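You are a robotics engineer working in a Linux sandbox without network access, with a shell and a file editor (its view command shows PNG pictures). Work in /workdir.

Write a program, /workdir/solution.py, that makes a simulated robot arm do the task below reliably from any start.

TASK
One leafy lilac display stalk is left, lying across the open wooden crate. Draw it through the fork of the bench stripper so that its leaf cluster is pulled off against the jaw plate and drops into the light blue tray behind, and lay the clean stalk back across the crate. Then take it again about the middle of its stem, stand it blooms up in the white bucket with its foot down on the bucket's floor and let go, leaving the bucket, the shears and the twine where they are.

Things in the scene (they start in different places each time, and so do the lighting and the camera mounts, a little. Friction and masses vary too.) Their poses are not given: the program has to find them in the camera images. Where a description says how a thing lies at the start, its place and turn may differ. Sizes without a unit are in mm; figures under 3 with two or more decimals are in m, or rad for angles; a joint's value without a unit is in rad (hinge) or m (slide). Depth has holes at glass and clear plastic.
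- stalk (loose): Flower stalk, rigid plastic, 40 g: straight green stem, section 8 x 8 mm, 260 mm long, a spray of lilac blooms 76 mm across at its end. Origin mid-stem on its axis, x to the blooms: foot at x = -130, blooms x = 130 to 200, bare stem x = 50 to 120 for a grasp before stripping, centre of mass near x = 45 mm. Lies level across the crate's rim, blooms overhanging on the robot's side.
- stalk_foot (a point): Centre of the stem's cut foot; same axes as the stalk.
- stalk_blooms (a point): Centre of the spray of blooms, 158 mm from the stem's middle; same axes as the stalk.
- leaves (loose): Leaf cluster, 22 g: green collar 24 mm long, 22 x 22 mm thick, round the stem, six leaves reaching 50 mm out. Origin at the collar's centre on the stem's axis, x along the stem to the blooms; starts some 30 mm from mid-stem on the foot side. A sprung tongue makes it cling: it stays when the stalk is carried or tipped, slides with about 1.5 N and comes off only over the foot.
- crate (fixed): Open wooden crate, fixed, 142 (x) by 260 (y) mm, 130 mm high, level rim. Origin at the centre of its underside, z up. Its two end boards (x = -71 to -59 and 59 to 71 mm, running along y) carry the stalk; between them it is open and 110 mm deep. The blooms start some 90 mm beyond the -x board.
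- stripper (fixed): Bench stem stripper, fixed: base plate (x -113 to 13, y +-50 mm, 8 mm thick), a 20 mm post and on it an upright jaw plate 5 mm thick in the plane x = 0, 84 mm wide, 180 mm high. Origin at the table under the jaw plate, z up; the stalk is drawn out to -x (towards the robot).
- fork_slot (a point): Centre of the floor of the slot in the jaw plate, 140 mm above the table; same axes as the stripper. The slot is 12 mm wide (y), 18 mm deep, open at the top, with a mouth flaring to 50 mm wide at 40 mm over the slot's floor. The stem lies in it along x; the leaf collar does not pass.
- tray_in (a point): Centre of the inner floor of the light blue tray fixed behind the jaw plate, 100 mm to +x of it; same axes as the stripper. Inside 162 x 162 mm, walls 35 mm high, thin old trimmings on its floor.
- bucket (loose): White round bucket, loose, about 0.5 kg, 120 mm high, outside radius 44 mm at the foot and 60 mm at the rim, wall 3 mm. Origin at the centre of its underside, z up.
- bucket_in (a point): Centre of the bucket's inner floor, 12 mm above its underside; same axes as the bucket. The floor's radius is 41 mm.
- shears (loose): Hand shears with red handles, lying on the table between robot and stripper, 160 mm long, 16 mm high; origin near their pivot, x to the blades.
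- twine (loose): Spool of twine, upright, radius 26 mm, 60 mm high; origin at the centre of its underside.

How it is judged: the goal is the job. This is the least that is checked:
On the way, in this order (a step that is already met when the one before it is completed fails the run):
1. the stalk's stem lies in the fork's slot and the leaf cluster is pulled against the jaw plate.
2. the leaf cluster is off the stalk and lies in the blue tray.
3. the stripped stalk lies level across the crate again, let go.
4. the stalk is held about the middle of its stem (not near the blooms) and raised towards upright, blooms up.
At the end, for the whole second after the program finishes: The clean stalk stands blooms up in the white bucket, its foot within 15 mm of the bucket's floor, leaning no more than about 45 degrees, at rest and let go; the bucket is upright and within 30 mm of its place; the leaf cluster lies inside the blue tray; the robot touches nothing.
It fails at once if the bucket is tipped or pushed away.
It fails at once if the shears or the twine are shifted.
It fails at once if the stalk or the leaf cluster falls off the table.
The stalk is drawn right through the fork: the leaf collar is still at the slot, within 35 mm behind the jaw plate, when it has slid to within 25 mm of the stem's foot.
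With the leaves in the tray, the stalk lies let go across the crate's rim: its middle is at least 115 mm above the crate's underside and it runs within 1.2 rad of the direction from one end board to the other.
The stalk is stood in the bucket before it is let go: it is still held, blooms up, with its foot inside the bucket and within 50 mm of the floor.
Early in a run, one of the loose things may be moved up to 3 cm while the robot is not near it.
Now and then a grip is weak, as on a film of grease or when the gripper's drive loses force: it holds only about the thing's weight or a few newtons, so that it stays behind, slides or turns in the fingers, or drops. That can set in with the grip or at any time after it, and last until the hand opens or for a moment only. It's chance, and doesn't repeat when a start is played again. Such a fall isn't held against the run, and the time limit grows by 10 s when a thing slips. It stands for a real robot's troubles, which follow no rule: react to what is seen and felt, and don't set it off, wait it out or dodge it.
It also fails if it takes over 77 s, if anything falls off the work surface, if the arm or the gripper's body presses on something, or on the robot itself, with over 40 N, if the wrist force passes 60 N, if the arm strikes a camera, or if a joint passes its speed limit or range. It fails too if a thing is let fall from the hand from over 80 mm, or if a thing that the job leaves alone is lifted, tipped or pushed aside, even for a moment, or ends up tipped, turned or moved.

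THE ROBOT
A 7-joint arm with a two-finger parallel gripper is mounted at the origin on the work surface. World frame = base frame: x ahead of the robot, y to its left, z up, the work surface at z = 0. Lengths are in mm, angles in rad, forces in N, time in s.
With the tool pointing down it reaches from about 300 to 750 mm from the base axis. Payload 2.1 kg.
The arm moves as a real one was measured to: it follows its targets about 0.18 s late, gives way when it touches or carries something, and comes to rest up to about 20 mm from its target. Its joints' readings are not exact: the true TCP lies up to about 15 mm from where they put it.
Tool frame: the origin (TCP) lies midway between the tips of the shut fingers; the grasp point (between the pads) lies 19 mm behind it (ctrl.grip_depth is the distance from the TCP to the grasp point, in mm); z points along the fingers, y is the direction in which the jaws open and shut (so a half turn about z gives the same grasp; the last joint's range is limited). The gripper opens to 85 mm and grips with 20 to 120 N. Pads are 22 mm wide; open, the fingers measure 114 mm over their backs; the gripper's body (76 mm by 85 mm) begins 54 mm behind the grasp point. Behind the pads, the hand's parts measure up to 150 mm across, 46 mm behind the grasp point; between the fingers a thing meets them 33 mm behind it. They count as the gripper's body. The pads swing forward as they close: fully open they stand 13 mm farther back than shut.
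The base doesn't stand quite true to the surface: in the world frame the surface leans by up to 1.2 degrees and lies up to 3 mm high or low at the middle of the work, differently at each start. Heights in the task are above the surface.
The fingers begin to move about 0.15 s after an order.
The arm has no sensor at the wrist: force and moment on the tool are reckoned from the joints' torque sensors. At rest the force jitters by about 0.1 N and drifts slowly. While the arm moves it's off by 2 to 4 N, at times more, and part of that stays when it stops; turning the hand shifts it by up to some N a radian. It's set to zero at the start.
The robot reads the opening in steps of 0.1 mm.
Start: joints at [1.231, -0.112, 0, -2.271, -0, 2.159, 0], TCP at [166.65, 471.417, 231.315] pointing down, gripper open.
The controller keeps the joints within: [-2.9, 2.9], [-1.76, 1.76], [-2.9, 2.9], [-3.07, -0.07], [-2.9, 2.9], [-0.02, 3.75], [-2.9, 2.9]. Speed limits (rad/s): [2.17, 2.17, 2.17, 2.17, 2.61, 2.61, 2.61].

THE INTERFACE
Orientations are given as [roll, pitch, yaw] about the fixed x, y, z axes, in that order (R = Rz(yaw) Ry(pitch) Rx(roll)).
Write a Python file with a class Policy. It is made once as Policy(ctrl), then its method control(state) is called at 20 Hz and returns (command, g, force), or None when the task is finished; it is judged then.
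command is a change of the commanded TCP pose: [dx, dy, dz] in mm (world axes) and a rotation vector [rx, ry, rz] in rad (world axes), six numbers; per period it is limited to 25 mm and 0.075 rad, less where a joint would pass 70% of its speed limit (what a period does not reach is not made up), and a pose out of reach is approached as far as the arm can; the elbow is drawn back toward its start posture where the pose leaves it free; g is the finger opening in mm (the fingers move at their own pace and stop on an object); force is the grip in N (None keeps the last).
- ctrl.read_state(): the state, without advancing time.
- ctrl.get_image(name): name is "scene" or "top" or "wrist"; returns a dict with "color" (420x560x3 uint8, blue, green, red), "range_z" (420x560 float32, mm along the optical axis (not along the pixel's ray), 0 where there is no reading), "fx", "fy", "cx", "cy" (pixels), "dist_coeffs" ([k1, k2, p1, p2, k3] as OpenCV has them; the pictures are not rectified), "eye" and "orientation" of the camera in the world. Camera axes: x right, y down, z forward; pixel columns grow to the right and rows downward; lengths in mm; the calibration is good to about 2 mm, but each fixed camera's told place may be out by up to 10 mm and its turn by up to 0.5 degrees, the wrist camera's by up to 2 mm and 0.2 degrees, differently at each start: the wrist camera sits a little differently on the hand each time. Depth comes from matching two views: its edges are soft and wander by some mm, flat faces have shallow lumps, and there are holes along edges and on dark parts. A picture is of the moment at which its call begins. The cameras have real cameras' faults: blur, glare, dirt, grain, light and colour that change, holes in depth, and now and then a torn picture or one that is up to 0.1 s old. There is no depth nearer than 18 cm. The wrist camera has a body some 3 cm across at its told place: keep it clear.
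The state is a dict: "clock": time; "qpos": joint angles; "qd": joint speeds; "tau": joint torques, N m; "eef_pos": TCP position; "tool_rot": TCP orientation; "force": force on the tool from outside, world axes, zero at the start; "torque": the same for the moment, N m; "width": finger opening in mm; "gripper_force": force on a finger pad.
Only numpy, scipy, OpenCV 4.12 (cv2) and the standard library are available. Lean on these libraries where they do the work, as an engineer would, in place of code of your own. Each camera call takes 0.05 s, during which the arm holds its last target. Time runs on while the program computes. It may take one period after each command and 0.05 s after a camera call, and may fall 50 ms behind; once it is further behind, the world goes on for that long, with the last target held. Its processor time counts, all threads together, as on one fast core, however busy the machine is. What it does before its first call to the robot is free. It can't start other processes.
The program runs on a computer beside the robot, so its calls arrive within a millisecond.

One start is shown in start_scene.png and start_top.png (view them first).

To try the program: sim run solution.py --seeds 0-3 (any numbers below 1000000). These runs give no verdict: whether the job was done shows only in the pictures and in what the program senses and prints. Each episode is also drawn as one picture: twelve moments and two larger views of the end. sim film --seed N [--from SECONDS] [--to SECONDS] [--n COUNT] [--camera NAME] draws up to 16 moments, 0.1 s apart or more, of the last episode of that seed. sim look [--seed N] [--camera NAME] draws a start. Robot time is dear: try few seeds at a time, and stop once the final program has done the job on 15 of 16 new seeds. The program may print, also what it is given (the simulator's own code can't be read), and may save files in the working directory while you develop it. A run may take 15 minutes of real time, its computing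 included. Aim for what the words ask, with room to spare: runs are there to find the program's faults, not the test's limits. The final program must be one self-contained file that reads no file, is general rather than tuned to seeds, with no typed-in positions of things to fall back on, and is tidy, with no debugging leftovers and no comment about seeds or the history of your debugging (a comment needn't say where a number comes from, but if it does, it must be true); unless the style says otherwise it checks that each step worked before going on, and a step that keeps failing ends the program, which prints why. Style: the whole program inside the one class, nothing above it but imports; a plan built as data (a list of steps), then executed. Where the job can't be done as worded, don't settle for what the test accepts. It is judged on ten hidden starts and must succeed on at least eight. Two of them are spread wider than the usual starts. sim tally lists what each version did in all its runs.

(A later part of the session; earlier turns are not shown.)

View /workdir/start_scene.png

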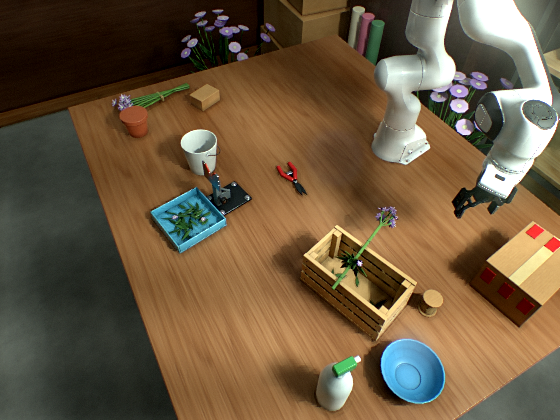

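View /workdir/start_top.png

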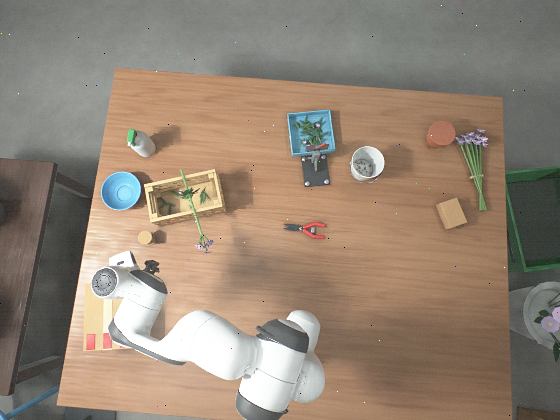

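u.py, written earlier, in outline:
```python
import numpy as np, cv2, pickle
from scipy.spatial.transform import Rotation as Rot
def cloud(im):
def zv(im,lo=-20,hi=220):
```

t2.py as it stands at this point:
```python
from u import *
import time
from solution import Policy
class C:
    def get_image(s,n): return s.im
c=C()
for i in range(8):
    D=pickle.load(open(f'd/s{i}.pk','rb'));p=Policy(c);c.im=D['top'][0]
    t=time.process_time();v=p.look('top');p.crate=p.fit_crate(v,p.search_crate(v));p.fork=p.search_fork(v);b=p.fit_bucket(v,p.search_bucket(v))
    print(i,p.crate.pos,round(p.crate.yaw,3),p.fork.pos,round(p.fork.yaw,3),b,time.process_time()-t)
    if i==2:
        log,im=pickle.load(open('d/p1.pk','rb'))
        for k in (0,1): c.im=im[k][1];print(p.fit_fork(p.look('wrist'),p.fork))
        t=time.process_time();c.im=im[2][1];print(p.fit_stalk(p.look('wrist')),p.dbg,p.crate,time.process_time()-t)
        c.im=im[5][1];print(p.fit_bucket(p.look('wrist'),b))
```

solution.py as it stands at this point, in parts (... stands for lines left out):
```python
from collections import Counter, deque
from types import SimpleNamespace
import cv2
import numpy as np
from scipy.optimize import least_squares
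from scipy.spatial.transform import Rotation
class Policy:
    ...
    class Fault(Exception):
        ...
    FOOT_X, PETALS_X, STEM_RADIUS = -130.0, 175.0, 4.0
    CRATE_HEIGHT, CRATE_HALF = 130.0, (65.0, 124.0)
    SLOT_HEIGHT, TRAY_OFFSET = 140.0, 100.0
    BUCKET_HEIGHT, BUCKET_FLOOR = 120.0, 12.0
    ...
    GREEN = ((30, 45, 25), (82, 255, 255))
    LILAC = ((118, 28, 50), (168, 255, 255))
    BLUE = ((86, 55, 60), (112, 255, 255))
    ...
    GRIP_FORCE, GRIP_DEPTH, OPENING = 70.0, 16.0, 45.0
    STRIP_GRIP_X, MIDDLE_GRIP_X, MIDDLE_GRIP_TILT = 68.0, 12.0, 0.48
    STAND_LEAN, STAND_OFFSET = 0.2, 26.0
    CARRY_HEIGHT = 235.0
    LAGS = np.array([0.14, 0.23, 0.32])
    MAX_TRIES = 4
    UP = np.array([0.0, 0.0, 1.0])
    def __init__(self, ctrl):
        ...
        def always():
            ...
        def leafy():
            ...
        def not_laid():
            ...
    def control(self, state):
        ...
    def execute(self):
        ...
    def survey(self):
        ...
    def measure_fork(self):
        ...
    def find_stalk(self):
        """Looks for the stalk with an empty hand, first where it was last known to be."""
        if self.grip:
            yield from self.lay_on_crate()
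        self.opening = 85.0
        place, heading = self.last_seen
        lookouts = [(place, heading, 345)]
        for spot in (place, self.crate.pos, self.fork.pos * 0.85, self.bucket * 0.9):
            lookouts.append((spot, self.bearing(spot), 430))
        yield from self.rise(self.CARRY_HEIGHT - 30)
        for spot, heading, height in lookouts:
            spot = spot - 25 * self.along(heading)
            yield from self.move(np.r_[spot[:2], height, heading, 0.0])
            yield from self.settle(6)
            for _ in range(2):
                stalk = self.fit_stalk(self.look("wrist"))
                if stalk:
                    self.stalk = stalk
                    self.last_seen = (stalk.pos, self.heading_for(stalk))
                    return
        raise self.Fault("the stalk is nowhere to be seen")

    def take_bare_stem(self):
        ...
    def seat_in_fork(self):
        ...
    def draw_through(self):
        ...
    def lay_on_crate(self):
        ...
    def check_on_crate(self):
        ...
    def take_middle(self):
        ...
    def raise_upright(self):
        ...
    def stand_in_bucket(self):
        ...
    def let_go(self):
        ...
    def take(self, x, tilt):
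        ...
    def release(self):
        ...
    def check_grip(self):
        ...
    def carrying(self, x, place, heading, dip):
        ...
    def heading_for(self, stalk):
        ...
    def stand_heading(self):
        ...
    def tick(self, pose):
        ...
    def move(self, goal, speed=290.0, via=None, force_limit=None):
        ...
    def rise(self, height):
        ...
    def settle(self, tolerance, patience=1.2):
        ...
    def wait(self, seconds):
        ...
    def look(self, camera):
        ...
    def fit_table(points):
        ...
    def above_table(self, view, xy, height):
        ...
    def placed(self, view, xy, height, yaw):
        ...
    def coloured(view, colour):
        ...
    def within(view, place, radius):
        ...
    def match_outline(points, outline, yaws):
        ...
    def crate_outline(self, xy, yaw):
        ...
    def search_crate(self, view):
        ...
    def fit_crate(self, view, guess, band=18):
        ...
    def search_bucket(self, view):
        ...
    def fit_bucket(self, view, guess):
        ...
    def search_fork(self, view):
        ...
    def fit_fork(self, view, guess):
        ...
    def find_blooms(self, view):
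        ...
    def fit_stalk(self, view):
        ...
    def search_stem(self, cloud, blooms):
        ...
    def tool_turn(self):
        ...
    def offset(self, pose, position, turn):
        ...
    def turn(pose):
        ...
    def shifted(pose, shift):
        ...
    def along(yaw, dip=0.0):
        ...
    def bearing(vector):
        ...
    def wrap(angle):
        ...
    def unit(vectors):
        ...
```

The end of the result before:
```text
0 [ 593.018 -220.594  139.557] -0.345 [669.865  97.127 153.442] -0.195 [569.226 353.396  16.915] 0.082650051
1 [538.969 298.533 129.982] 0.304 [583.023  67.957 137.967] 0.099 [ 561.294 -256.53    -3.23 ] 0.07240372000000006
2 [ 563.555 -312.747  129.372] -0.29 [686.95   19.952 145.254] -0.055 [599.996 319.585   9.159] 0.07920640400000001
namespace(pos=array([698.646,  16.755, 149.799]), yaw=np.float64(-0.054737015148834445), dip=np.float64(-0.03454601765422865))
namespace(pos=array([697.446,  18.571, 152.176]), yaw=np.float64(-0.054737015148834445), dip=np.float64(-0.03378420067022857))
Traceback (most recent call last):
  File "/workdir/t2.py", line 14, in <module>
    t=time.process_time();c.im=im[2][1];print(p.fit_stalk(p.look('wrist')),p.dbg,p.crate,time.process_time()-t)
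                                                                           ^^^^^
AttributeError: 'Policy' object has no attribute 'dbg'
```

```bash
cd /workdir; cat > t3.py <<'E'
from u import *
from solution import Policy
class C:
    def get_image(s,n): return s.im
c=C();p=Policy(c)
log,im=pickle.load(open('d/p1.pk','rb'));c.im=im[2][1];v=p.look('wrist')
L=p.coloured(v,p.LILAC);G=p.coloured(v,p.GREEN);print(p.find_blooms(v),v.pixel_area[L].sum(),L.sum(),v.table)
print(v.hsv[20,270:350:4],v.hsv[100,290:310])
o=c.im['color'].copy();o[L]=(255,0,255);o[G]=(0,255,0)
cv2.imwrite('m.png',cv2.resize(np.hstack([c.im['color'],o]),None,fx=1.5,fy=1.5))
E
python3 t3.py | tr -s ' \n' ' '
```

View /workdir/m.png

```text
[] 249.16818 448 [ 0.026 -0.008 -14.901] [[ 2 53 149] [164 45 126] [152 38 115] [154 43 95] [163 35 87] [ 12 18 70] [171 32 110] [177 43 135] [ 7 67 133] [ 22 86 74] [ 21 74 104] [ 9 65 113] [167 44 92] [153 33 85] [153 30 101] [156 37 104] [159 47 114] [174 36 200] [179 38 201] [ 4 46 205]] [[ 13 118 155] [ 14 117 153] [ 15 114 152] [ 15 110 151] [ 17 106 147] [ 19 100 140] [ 24 108 113] [ 24 108 113] [ 35 87 129] [ 40 92 139] [ 40 90 139] [ 40 91 140] [ 39 90 144] [ 37 86 148] [ 31 78 151] [ 31 78 151] [ 21 102 148] [ 18 103 148] [ 17 113 154] [ 15 114 155]]
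```

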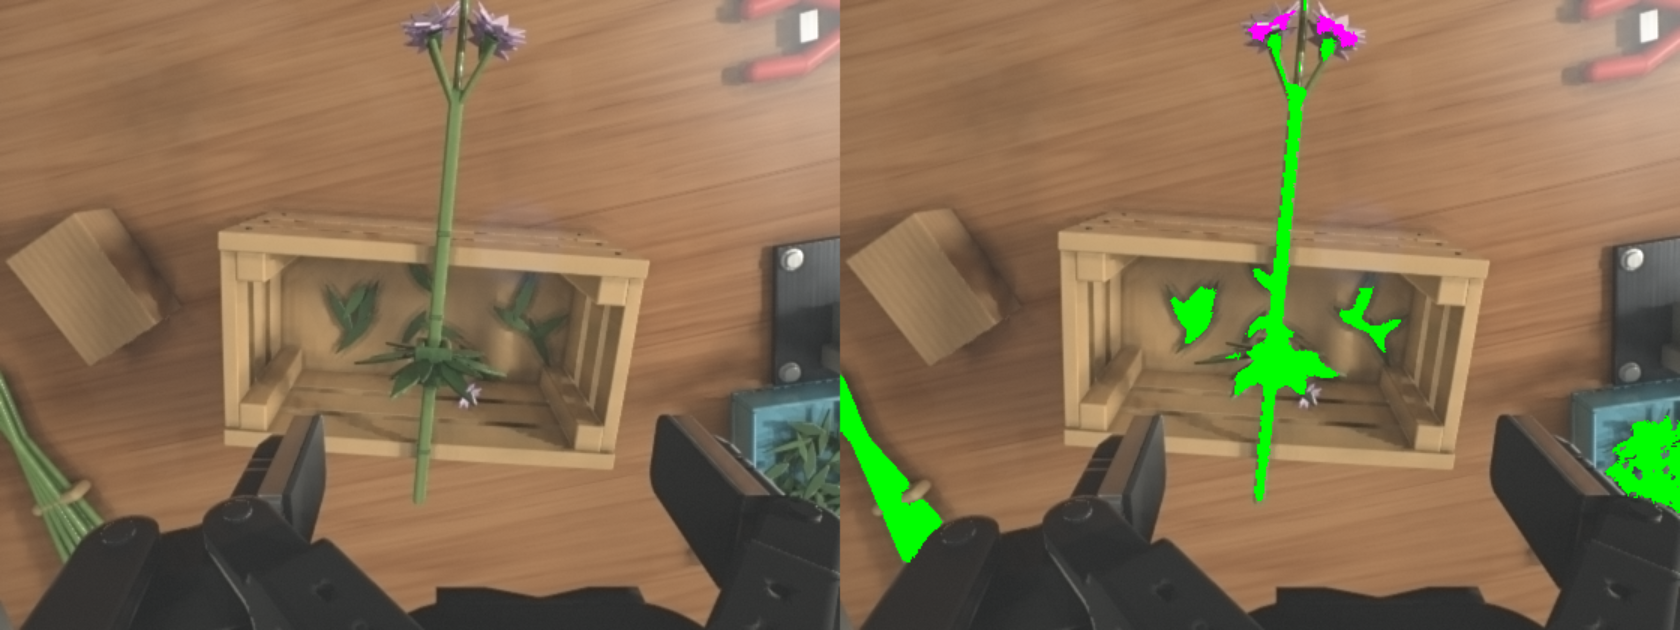

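```bash
cd /workdir; sed -i 's/LILAC = .*/LILAC = ((118, 20, 50), (177, 130, 255))/; s/areas > 350/areas > 150/; s/(place, heading, 345)/(place, heading, 355)/; s/spot - 25 \* self.along/spot - 35 * self.along/' solution.py; OMP_NUM_THREADS=1 python3 t2.py
cat > go.sh <<'E'
#!/bin/bash
cd /workdir; cat solution.py wrap.py $2 > dev.py; sim run dev.py --seeds $1 > out.txt
python3 - <<'P'
import re,os
s=None
for l in open('/workdir/out.txt'):
    m=re.match(r'seed (\d+):',l)
    if m: s=m.group(1)
    m=re.match(r'\s+key (\d+)',l)
    if m:
        if os.path.exists(f'/workdir/d/r{m.group(1)}.pk'): os.replace(f'/workdir/d/r{m.group(1)}.pk',f'/workdir/d/run{s}.pk')
    elif 'printed:' not in l: print(l.replace("(forces smoothed over 0.04 s; joint_speed as a share of its limit)",""),end='')
P
E
chmod +x go.sh; ./go.sh 2
```

```text
0 [ 593.018 -220.594  139.557] -0.345 [669.865  97.127 153.442] -0.195 [569.226 353.396  16.915] 0.08816078499999996
1 [538.969 298.533 129.982] 0.304 [583.023  67.957 137.967] 0.099 [ 561.294 -256.53    -3.23 ] 0.07969655200000003
2 [ 563.555 -312.747  129.372] -0.29 [686.95   19.952 145.254] -0.055 [599.996 319.585   9.159] 0.07836879899999993
namespace(pos=array([698.646,  16.755, 149.799]), yaw=np.float64(-0.054737015148834445), dip=np.float64(-0.03454601765422865))
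namespace(pos=array([697.446,  18.571, 152.176]), yaw=np.float64(-0.054737015148834445), dip=np.float64(-0.03378420067022857))
namespace(pos=array([ 554.105, -318.035,  136.2  ]), to_foot=array([ 0.95 , -0.312,  0.025]), leaves=np.int64(298), on_crate=np.True_) (246, np.float64(291.20139706857714), 24) namespace(pos=array([ 567.79 , -326.253,  132.578]), yaw=np.float64(-0.3037242936435364), dip=np.float64(-0.027319780025084874)) 0.02931225100000001
[601.267 305.613   0.615]
3 [473.616 346.405 136.638] 0.046 [594.323  51.804 148.832] -0.201 [ 506.308 -249.943    6.932] 0.07219014700000004
4 [ 599.805 -262.602  120.43 ] -0.288 [656.225  93.067 129.389] 0.099 [492.065 345.777  -8.652] 0.07106920299999997
5 [509.427 362.54  133.201] -0.154 [622.037  81.276 138.022] 0.003 [ 597.631 -362.274   -9.807] 0.07591904700000007
seed 2: ran (43.25 s)
  peaks : {'wrist_N': 43.36, 'joint_speed': 0.73}
    0.1 survey [ 1.2 -0.1 -0.  -2.3 -0.   2.2 -0. ] F [-0.   0.  -0.1] w 85.4 ((pos=([ 564.18 , -312.999,  129.719]), yaw=-0.285, dip=-0.001), (pos=([683.267,  20.044, 145.472]), yaw=-0.057, dip=-0.005), ([601.92 , 319.861,   9.466]))
    3.0 measure fork [ 0.4  0.  -0.3 -2.3 -0.1  2.7  0.1] F [-0.6 -1.8 -0.5] w 85.0 (pos=([698.249,  17.988, 151.488]), yaw=-0.057, dip=-0.034)
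    5.5 find stalk [-0.2  0.1 -0.3 -1.7  0.   1.8 -0.3] F [-0.9 -0.7  1.4] w 85.0 ({'pos': ([ 553.012, -318.898,  136.051]), 'to_foot': ([ 0.95 , -0.312,  0.025]), 'leaves': 303, 'on_crate': True}, (240, 291.921, 24), (pos=([ 568.   , -328.029,  132.611]), yaw=-0.291, dip=-0.026))
    10.1 take bare stem [-0.5  0.2 -0.1 -2.1  0.   2.4 -0.3] F [-2.1 -2.2 -2.5] w 6.6 (x=69.451, depth=23.357, angle=0.005)
    14.9 seat in fork [-0.   0.4  0.1 -1.8 -0.   2.3  0.1] F [-0.3 -0.9 -1.2] w 6.6 
    17.9 draw through [ 0.  -0.   0.  -2.5 -0.   2.5  0.1] F [-0.9 -1.7 -2.2] w 6.6 
    23.0 lay on crate [-0.5  0.4 -0.1 -2.   0.1  2.4 -0.3] F [-0.5 -2.2  0.1] w 42.2 
    25.5 check on crate [-0.5  0.3 -0.  -1.4  0.   1.7 -0.2] F [-1.8 -2.  -0.2] w 85.0 ({'pos': ([ 598.593, -340.188,  135.701]), 'to_foot': ([ 0.957, -0.288,  0.028]), 'leaves': 36, 'on_crate': True}, (258, 288.814, 29), (pos=([ 568.833, -326.368,  130.895]), yaw=-0.301, dip=-0.027))
    30.7 take middle [-0.7  0.3  0.2 -2.2  0.3  2.9 -0.6] F [-1.8 -1.8 -0.5] w 6.4 (x=11.831, depth=15.628, angle=0.481)
    34.4 raise upright [-0.2 -0.1  0.2 -2.2  1.   2.   1.3] F [-1.1 -1.6 -1.7] w 6.4 [603.521 305.928   4.032]
    39.1 stand in bucket [ 0.1  0.5  0.3 -1.9  1.3  2.6  1.1] F [-1.8  1.   0.2] w 6.4 
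    41.8 let go [ 0.   0.2  0.2 -2.1  1.2  2.4  1.1] F [-2.8  0.1 -1.5] w 45.0 
    Done: the clean stalk stands in the bucket.
seed 2 drawn, picture: /workdir/pics/film_10_2.png
1 run
Traceback (most recent call last):
  File "/workdir/t2.py", line 9, in <module>
    t=time.process_time();v=p.look('top');p.crate=p.fit_crate(v,p.search_crate(v));p.fork=p.search_fork(v);b=p.fit_bucket(v,p.search_bucket(v))
                                                                                          ~~~~~~~~~~~~~^^^
  File "/workdir/solution.py", line 459, in search_fork
    raise self.Fault("the stripper and its tray were not seen")
solution.Policy.Fault: the stripper and its tray were not seen
```

View /workdir/pics/film_10_2.png

```bash
cd /workdir; cat > show.py <<'E'
from u import *
import sys
log,ims=pickle.load(open(f'd/run{sys.argv[1]}.pk','rb'))
if len(sys.argv)>2:
    a,b=map(float,sys.argv[2:4]);log=[l for l in log if a<=l[0]['clock']<=b];ims=[i for i in ims if a<=i[2]['clock']<=b]
t=np.array([l[0]['clock'] for l in log])
plot(t,[('z',[[l[1][2],l[0]['eef_pos'][2]] for l in log]),('err',[l[2][:3] for l in log]),('rerr',[l[2][3:] for l in log]),('F',np.clip([l[0]['force'] for l in log],-15,15)),('w,gf/10',[[min(l[0]['width'],12),l[0]['gripper_force']/10] for l in log])],'p.png',H=220)
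T=[]
for i in ims:
    o=cv2.resize(i[3]['color'],(420,315));cv2.putText(o,'%s %.1f'%(i[0],i[2]['clock']),(3,15),0,.5,(0,255,255));T.append(o)
while len(T)%4: T.append(T[0]*0)
cv2.imwrite('m.png',np.vstack([np.hstack(T[k:k+4]) for k in range(0,len(T),4)]))
E
python3 show.py 2
```

View /workdir/p.png

View /workdir/m.png

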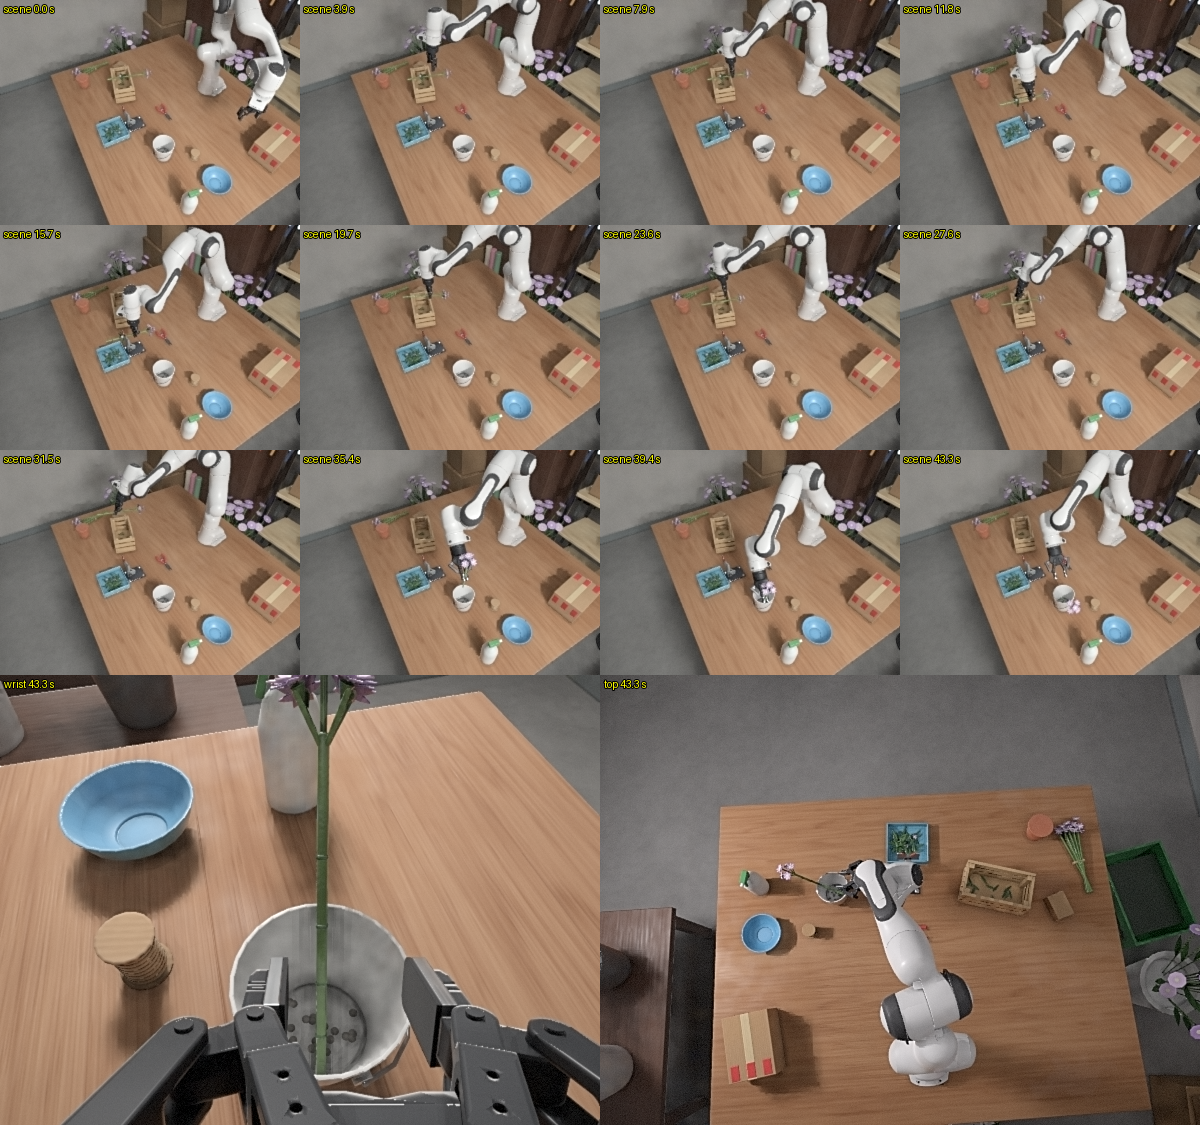

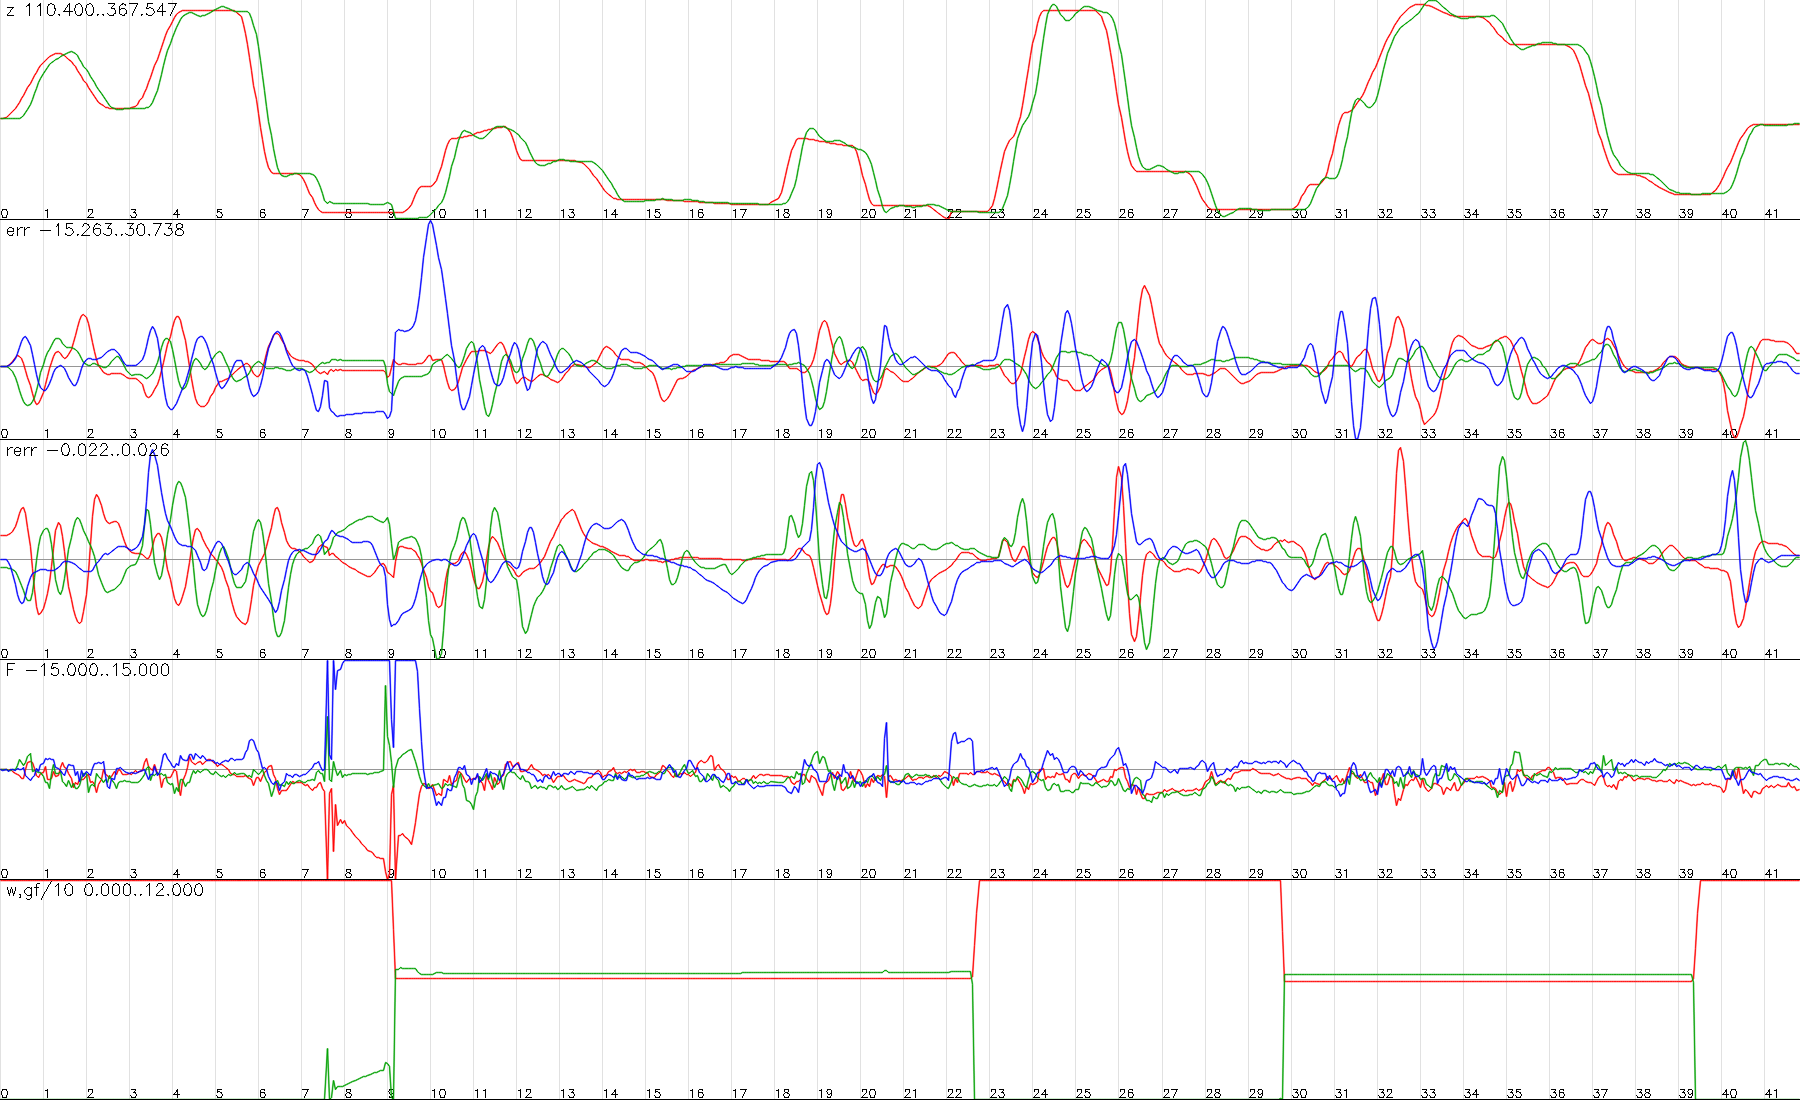

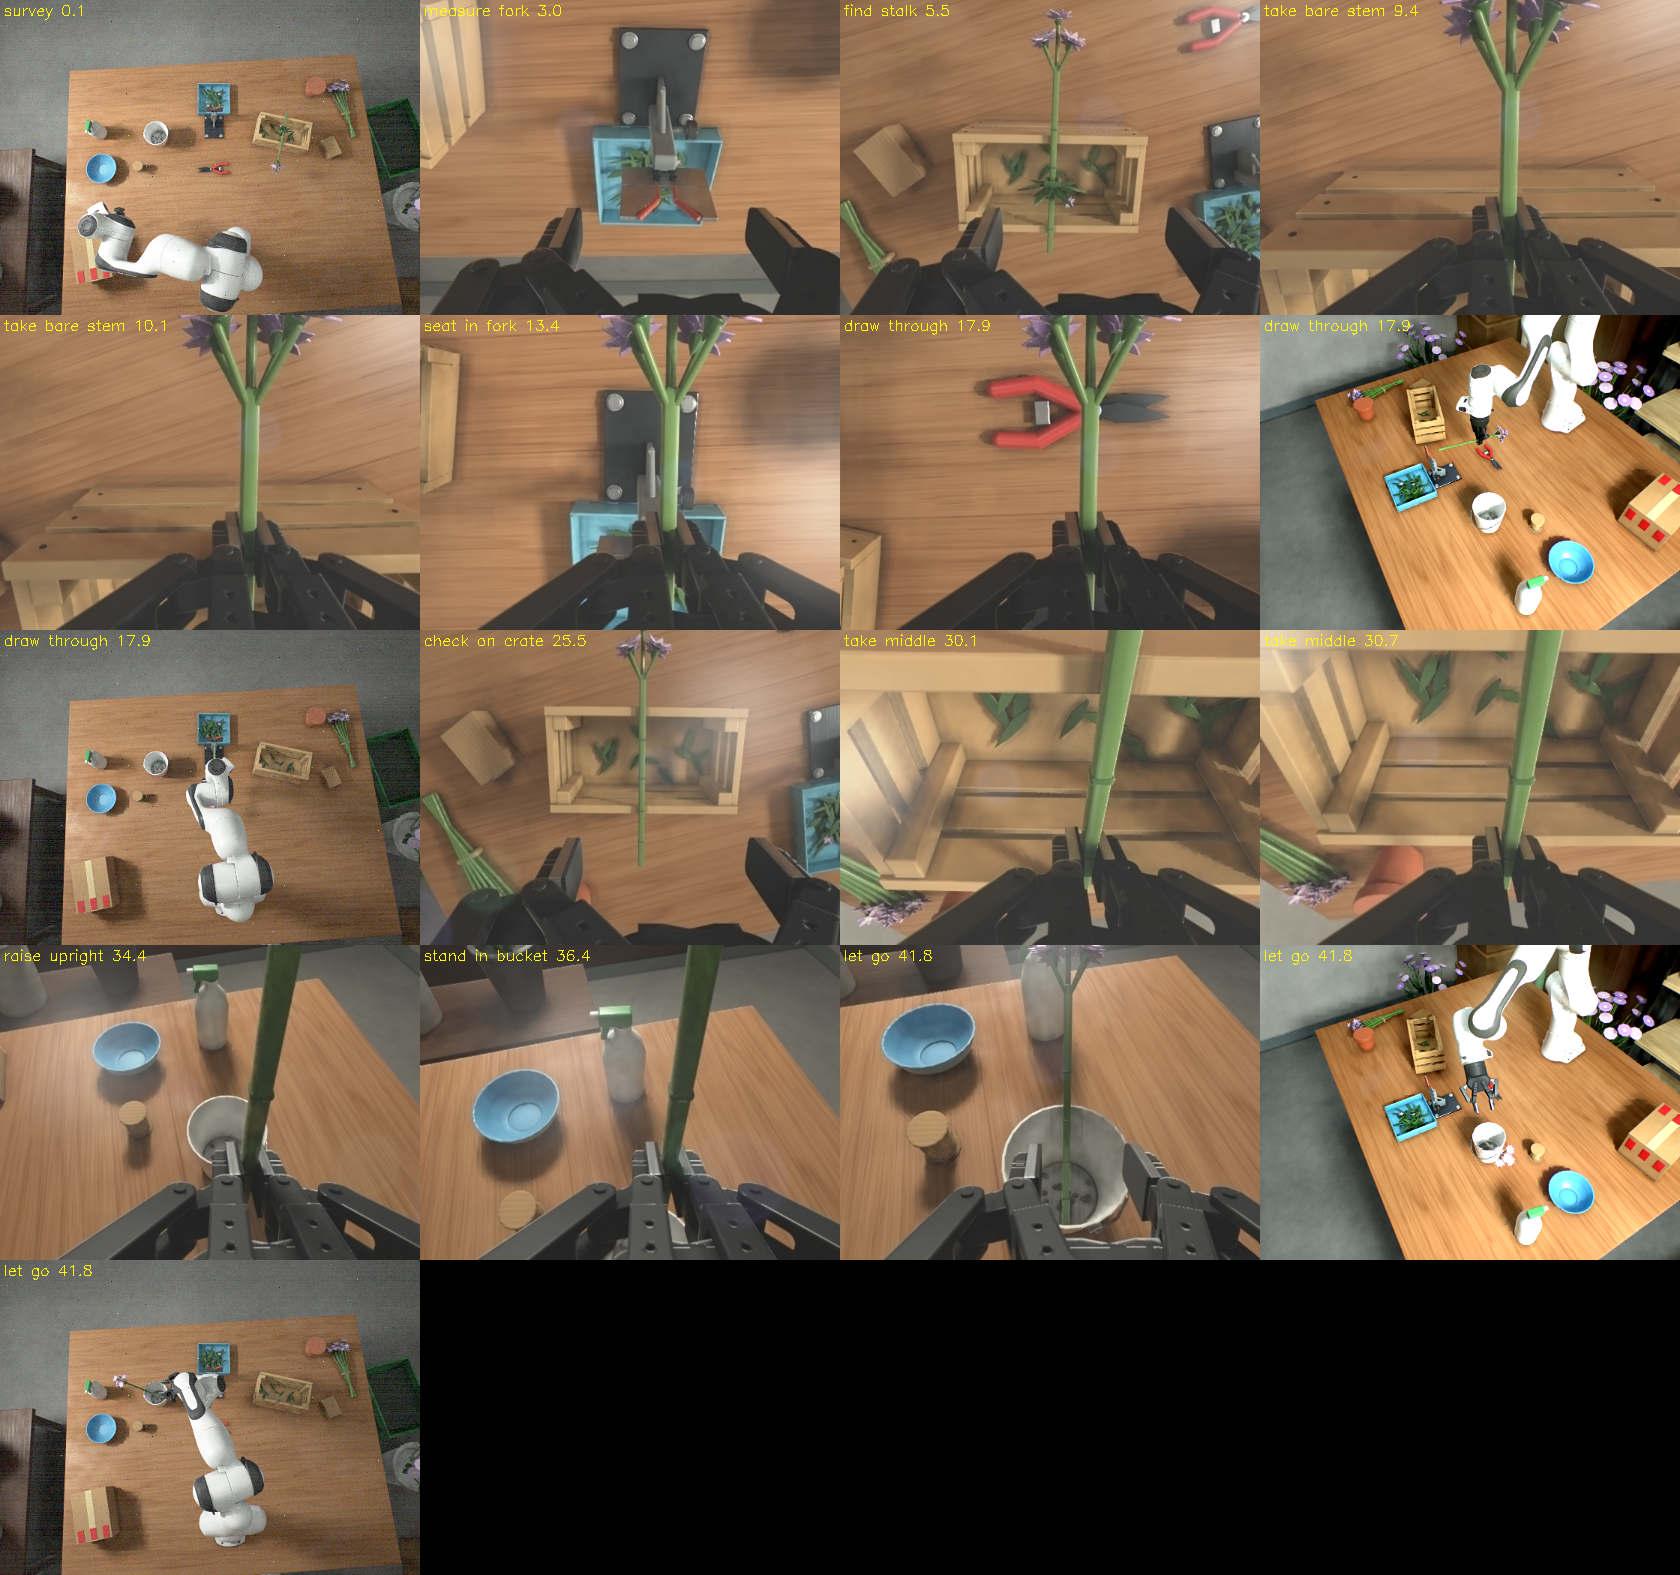

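```bash
cd /workdir; sim film --seed 2 --from 39.1 --to 40.7 --n 16 --camera wrist; sim film --seed 2 --from 16.6 --to 17.8 --n 12 --camera top
cat > t4.py <<'E'
from u import *
from scipy.optimize import least_squares
from scipy import signal
log,im=pickle.load(open('d/p1.pk','rb'))
t=np.array([l[0]['clock'] for l in log]);P=np.array([l[0]['eef_pos'] for l in log]);C=np.array([l[1] for l in log])
tc=np.r_[t[1:]-.05,t[-1]]
def fit(t,tc,P,C,ok):
  T=np.arange(0,t[-1],.01)
  for k in range(3):
    def f(x):
        u=np.interp(T-x[0],tc,C[:,k])-C[0,k];y=signal.lsim(([x[1]**2],[1,2*x[1]*x[2],x[1]**2]),u,T)[1]
        return np.diff(np.interp(t,T,y)-P[:,k])[ok[1:]]
    r=least_squares(f,[.05,10,.8],loss='soft_l1');print(k,r.x,r.x[0]+2*r.x[2]/r.x[1],r.fun.std())
fit(t,tc,P,C,t>0)
log,ims=pickle.load(open('d/run2.pk','rb'))
t=np.array([l[0]['clock'] for l in log]);P=np.array([l[0]['eef_pos'] for l in log]);E=np.array([l[2][:3] for l in log]);C=np.array([l[1][:3] for l in log])+.17*E.cumsum(0)+.45*E
fit(t,np.r_[t[1:]-.05,t[-1]],P,C,(t<7)|(t>10.5))
for l in log:
    if 38<l[0]['clock']<39.6: print(round(l[0]['clock'],2),l[1][2].round(1),l[0]['eef_pos'],l[0]['force'],l[0]['width'])
from solution import Policy
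class Cc:
    def get_image(s,n): return s.im
c=Cc();p=Policy(c)
for i in ims:
    if i[1]=='wrist' and i[2]['clock']>34:
        c.im=i[3];v=p.look('wrist');print(v.table,p.above_table(v,[603,306],0))
D=pickle.load(open(f'd/s6.pk','rb'));c.im=D['top'][0];v=p.look('top');print(v.hsv[150,238:290:2].T)
E
python3 t4.py
```

```text
picture: /workdir/pics/part_0_2.png
picture: /workdir/pics/part_1_2.png
0 [ 0.115 10.816  0.563] 0.21928075734140134 0.6905835869733716
1 [0.11  9.517 0.544] 0.2244915912336818 0.36236269060989346
2 [ 0.162 10.347  0.372] 0.23341786888259025 0.3890477800548445
0 [ 0.19  70.004  3.596] 0.29272860482001317 0.8301046900903442
1 [ 0.125 10.61   0.574] 0.23281311067500726 0.5058223807874326
2 [ 0.14  10.432  0.593] 0.25373024007897776 0.6190574542776962
38.05 162.0 [621.099 367.911 163.431] [-1.191 -0.814  1.115] 6.449999999999999
38.1 161.1 [621.11  368.075 163.491] [-1.192 -1.051  0.896] 6.449999999999999
38.15 160.0 [621.092 368.251 163.542] [-1.232 -1.01   0.97 ] 6.449999999999999
38.2 158.8 [621.065 368.457 163.619] [-1.321 -0.98   0.52 ] 6.449999999999999
38.25 157.4 [621.066 368.637 163.683] [-1.292 -0.961  1.104] 6.449999999999999
38.3 156.0 [621.075 368.768 163.598] [-1.267 -1.003  0.86 ] 6.449999999999999
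38.35 154.4 [621.07  368.825 163.187] [-1.346 -0.973  1.051] 6.449999999999999
38.4 152.8 [621.01  368.854 162.376] [-1.45  -1.114  1.135] 6.449999999999999
38.45 151.2 [620.867 368.83  161.061] [-1.482 -1.148  1.458] 6.449999999999999
38.5 149.6 [620.626 368.791 159.277] [-1.637 -1.12   1.112] 6.449999999999999
38.55 148.0 [620.297 368.757 157.136] [-1.471 -0.712  0.961] 6.449999999999999
38.6 146.4 [619.908 368.69  154.718] [-1.571 -0.419  0.945] 6.449999999999999
38.65 144.9 [619.453 368.656 152.187] [-1.663  0.05   0.628] 6.449999999999999
38.7 143.6 [619.012 368.601 149.703] [-1.621 -0.197  0.545] 6.449999999999999
38.75 142.3 [618.607 368.538 147.408] [-1.627  0.241  0.69 ] 6.449999999999999
38.8 141.3 [618.312 368.478 145.388] [-1.364  0.817  0.385] 6.449999999999999
38.85 140.4 [618.218 368.502 143.781] [-1.799  0.612  0.672] 6.449999999999999
38.9 139.7 [618.338 368.633 142.584] [-1.896  0.8    0.787] 6.449999999999999
38.95 139.3 [618.671 368.846 141.767] [-1.437  0.636  0.443] 6.449999999999999
39.0 139.2 [619.116 369.122 141.234] [-1.639  0.973  0.609] 6.449999999999999
39.05 139.2 [619.609 369.423 140.89 ] [-1.537  0.83   0.427] 6.449999999999999
39.1 139.2 [620.068 369.704 140.622] [-1.707  0.882  0.179] 6.449999999999999
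39.15 139.2 [620.425 369.947 140.386] [-1.789  1.     0.206] 6.449999999999999
39.2 139.2 [620.667 370.146 140.183] [-1.888  0.779  0.209] 6.449999999999999
39.25 139.2 [620.819 370.251 139.978] [-1.987  0.658  0.265] 6.449999999999999
39.3 139.2 [620.86  370.299 139.751] [-2.129  0.427 -0.103] 6.449999999999999
39.35 139.2 [620.851 370.282 139.559] [-2.086  0.323  0.128] 6.579
39.4 139.2 [620.858 370.256 139.445] [-2.206  0.152  0.554] 8.256
39.45 139.2 [620.879 370.285 139.527] [-2.067  0.04   0.57 ] 10.190999999999999
39.5 139.2 [620.972 370.315 139.71 ] [-2.029  0.029  0.2  ] 11.996999999999998
39.55 139.2 [621.071 370.326 139.869] [-1.832  0.059  0.176] 13.932
[ 0.014  0.001 -5.067] [603.    306.      4.025]
[ 0.018  0.008 -5.96 ] [603.  306.    7.5]
[ 0.015  0.003 -4.704] [603.    306.      5.551]
[[ 13  11  99 103 100 100 100 100  88  76  50  79  86 102  69  74  85  88  98  95 101 101 101 102  14  14]
 [ 98  94  86 121 113 119 109 104  83  84  68  46  82 105  55  65  76  63  90  91 117 109 107  88 113 110]
 [120 122 152 139 135 150 147 145 123 118 120  88 106 134 111 110 114 110 119 157 187 166 165 154 113 111]]
```

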